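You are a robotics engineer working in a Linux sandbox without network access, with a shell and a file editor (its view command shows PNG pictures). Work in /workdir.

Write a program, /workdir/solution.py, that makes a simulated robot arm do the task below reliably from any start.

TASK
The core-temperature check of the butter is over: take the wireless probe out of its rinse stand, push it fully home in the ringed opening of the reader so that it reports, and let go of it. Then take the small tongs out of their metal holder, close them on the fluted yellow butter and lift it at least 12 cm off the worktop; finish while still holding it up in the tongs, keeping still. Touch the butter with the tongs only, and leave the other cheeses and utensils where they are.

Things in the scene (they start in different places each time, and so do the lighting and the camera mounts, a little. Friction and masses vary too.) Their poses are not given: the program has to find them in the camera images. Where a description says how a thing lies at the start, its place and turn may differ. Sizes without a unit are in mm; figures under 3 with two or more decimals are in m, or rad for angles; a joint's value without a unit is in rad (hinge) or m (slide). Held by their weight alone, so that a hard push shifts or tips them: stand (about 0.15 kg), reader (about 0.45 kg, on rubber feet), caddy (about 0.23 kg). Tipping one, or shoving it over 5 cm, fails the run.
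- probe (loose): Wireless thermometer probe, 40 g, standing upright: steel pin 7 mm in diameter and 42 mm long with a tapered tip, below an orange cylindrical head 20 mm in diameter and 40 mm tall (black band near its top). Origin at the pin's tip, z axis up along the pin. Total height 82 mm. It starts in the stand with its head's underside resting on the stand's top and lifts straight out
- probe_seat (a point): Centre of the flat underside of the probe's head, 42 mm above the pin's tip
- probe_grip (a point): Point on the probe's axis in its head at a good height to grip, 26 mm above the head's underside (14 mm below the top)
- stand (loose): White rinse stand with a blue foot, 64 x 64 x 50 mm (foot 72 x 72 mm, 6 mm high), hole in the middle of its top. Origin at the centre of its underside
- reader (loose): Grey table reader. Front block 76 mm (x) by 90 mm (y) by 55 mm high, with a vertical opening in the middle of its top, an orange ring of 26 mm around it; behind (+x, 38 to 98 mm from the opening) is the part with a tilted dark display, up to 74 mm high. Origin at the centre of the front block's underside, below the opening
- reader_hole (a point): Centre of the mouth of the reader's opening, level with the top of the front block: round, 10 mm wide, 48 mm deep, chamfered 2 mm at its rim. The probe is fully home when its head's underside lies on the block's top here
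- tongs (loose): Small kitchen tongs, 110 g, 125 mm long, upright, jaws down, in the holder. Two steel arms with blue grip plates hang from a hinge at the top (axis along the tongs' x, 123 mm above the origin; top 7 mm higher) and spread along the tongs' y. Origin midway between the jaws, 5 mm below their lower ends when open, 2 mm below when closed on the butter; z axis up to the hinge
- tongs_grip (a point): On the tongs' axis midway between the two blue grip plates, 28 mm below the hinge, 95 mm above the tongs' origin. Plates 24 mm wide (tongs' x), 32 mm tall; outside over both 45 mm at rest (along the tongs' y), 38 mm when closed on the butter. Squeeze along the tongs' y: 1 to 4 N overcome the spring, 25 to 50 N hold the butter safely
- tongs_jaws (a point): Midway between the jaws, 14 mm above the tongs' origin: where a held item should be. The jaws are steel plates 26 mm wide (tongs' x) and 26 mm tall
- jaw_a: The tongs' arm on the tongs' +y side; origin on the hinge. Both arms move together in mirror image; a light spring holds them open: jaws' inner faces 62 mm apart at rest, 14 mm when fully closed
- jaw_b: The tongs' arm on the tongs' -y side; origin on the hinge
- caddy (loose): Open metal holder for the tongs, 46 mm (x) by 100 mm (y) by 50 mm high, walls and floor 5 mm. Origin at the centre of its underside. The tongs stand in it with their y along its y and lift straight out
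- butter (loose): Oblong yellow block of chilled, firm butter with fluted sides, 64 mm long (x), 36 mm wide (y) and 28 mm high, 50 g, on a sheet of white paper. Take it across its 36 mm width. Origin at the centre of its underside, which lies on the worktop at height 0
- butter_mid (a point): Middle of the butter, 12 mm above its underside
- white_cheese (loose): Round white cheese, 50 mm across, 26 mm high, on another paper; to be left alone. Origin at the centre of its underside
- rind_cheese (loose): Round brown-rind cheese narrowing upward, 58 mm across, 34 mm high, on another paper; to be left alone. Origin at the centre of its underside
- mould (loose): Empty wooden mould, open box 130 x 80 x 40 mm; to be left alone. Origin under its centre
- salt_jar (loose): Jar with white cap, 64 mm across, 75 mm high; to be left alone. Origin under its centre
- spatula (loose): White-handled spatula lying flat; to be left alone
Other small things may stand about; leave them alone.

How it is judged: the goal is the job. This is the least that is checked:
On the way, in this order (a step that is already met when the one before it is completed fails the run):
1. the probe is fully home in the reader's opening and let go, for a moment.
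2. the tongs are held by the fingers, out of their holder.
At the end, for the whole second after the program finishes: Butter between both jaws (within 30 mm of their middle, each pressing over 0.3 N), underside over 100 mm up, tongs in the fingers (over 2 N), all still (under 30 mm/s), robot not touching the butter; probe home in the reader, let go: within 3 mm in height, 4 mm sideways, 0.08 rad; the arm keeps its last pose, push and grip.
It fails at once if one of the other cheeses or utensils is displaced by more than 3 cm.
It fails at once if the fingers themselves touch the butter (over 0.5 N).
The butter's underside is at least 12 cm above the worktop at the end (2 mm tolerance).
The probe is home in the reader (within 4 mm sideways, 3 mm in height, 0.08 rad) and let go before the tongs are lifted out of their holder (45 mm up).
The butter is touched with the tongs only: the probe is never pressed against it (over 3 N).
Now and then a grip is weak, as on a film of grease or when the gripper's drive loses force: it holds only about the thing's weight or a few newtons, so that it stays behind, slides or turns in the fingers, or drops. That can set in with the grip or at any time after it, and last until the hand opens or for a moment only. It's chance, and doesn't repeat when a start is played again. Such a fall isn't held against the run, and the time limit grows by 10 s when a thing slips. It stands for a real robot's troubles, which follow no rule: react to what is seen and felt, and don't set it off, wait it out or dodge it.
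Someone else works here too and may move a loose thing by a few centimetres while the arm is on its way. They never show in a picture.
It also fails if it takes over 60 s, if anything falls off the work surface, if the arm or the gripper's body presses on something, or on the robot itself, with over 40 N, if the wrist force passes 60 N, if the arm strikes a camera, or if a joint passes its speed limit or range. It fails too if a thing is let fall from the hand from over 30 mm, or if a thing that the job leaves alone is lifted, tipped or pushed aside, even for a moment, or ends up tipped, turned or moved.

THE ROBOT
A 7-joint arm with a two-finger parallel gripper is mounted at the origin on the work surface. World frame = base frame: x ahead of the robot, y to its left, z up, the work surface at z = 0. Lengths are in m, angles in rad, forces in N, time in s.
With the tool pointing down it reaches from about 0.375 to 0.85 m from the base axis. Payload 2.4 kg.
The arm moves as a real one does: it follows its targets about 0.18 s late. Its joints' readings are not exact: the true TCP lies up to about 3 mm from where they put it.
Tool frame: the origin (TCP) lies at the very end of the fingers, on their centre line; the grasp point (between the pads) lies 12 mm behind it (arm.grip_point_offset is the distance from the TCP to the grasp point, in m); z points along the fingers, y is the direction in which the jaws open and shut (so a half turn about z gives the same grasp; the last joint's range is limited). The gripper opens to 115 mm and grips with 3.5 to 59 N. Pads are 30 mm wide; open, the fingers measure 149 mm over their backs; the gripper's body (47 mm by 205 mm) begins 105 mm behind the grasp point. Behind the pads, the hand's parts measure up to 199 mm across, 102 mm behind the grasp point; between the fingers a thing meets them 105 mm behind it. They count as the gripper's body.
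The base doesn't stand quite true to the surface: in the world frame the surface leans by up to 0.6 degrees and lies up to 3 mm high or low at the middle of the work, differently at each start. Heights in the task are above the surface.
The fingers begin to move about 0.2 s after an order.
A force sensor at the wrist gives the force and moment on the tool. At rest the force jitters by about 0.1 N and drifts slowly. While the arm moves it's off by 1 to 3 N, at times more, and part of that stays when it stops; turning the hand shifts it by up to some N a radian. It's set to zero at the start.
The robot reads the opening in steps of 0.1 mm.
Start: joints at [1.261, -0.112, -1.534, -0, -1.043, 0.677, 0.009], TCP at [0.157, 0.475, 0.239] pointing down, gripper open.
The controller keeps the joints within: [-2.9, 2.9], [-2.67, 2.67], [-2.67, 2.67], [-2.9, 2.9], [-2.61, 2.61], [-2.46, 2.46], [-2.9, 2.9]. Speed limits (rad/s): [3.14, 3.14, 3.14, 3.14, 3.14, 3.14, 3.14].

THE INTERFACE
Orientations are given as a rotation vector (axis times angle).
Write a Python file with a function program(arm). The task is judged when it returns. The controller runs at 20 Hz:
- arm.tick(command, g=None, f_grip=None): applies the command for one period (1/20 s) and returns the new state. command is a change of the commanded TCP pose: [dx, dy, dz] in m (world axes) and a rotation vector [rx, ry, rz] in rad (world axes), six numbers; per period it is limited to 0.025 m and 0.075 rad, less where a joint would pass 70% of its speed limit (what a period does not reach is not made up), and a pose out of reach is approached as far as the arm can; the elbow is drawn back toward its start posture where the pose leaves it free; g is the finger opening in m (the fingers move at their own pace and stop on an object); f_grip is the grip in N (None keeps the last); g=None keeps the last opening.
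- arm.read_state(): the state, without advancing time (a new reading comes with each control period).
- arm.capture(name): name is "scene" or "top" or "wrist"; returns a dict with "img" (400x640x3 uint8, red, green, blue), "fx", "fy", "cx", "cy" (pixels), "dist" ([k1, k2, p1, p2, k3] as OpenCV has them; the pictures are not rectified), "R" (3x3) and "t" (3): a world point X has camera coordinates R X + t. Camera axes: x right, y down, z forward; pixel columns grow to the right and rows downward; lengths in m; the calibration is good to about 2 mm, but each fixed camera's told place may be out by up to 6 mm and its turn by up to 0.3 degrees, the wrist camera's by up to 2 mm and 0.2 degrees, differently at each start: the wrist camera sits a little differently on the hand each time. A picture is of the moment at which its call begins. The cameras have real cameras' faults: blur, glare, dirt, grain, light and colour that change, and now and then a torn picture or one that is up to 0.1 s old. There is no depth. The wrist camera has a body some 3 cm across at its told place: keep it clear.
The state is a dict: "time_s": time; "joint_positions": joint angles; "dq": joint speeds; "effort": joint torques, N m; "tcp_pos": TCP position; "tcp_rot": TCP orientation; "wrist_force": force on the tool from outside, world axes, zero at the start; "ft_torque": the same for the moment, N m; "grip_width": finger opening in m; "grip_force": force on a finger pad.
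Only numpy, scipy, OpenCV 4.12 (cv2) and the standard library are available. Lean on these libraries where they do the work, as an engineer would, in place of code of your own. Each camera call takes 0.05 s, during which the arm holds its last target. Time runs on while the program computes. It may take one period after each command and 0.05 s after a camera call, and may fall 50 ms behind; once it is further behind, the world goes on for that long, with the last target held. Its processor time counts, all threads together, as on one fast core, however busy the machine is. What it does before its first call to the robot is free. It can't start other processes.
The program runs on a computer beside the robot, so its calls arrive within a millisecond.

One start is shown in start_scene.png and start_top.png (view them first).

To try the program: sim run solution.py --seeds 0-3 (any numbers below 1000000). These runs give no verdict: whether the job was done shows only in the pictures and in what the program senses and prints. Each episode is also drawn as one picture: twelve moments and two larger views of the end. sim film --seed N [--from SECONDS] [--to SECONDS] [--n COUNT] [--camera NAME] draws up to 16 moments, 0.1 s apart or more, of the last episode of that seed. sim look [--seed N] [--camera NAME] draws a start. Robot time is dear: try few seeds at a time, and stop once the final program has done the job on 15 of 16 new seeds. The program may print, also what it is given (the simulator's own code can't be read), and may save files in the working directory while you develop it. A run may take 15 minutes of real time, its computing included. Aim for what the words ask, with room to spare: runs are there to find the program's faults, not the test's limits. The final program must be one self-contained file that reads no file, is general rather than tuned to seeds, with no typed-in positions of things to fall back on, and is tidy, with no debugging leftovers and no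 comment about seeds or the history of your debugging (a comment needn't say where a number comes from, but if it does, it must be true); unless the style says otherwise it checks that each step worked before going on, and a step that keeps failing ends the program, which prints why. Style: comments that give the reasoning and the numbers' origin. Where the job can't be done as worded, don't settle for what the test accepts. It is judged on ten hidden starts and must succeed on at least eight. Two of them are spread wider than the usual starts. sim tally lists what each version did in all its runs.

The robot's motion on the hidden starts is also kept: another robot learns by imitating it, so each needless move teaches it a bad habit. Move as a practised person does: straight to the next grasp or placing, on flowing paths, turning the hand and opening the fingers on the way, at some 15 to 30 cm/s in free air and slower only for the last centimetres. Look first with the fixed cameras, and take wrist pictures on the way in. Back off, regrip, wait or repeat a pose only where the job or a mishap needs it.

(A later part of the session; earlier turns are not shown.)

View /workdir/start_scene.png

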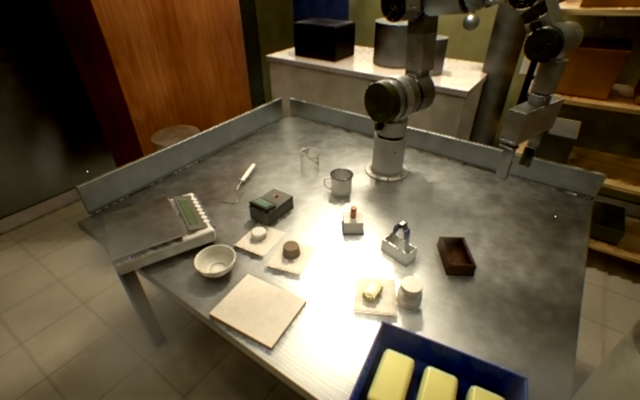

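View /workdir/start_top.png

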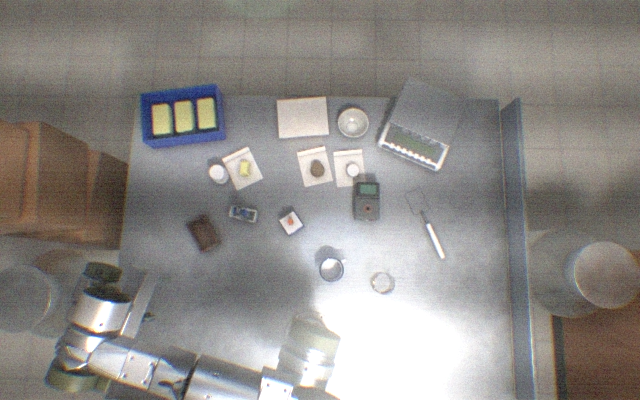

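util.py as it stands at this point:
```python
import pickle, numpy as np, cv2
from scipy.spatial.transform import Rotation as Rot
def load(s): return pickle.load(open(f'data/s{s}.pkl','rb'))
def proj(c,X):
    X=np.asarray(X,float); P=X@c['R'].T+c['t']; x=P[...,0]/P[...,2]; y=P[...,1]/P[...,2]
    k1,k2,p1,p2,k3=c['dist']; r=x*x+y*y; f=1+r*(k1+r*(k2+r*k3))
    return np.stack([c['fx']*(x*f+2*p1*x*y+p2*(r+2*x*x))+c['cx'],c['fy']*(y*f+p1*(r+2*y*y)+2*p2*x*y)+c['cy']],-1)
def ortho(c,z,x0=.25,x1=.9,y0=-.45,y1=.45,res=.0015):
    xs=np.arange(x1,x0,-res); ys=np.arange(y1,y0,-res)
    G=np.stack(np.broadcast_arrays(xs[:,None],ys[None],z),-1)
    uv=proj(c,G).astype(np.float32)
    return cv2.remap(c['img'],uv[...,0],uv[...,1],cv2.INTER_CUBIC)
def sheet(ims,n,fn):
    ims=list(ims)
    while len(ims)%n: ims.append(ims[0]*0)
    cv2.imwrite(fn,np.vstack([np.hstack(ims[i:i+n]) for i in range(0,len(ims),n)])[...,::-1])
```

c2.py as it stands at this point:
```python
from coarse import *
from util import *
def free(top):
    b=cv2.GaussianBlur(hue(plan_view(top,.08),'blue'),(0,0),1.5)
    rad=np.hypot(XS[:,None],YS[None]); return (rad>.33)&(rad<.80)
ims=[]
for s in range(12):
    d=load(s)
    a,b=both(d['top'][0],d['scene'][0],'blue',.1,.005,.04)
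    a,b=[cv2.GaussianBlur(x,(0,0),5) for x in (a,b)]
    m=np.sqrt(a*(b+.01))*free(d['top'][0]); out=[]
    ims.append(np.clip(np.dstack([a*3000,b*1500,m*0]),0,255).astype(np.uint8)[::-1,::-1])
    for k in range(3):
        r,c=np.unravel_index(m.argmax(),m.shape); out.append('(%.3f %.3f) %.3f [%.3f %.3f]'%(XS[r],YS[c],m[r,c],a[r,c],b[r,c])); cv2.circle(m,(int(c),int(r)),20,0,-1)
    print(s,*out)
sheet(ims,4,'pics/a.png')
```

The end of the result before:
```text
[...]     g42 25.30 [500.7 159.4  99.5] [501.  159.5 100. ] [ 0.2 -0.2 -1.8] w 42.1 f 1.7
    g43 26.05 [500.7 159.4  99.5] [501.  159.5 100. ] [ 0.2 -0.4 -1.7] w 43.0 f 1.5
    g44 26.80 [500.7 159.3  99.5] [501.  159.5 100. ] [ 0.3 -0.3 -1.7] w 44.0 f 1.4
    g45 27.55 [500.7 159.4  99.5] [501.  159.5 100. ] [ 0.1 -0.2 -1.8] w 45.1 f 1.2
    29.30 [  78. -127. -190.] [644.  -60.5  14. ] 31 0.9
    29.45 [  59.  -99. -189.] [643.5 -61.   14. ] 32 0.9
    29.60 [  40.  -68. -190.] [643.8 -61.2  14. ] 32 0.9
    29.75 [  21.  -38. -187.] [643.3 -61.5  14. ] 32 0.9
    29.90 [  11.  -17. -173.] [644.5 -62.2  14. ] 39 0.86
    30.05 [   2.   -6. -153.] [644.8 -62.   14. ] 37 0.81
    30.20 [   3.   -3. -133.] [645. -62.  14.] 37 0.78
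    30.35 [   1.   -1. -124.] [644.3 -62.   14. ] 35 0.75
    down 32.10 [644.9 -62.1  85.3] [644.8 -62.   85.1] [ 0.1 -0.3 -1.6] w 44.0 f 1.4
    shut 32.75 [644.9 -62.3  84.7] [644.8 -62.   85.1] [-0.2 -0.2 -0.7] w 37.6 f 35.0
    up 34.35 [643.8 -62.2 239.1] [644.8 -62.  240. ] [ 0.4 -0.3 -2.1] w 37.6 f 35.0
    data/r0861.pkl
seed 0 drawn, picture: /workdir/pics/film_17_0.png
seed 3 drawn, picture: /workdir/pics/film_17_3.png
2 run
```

```bash
cd /workdir; cat > pv.py <<'E'
import sys
from util import *
T,P=pickle.load(open(f'data/r{sys.argv[1]}.pkl','rb')); a,b=float(sys.argv[2]),float(sys.argv[3]); k=int(sys.argv[4]) if len(sys.argv)>4 else 1
ims=[]
for n,c,s in [p for p in P if p[0]=='wrist' and a<=p[2]['time_s']<=b][::k]:
    im=c['img'][110:370,170:450].copy(); cv2.putText(im,'%.2f z%.0f w%.1f'%(s['time_s'],s['tcp_pos'][2]*1e3,s['grip_width']*1e3),(3,14),0,.5,(255,255,0),1); ims.append(im)
sheet(ims,6,'pics/a.png')
E
python3 pv.py 4450 3.4 40
```

View /workdir/pics/a.png

View /workdir/pics/film_17_0.png

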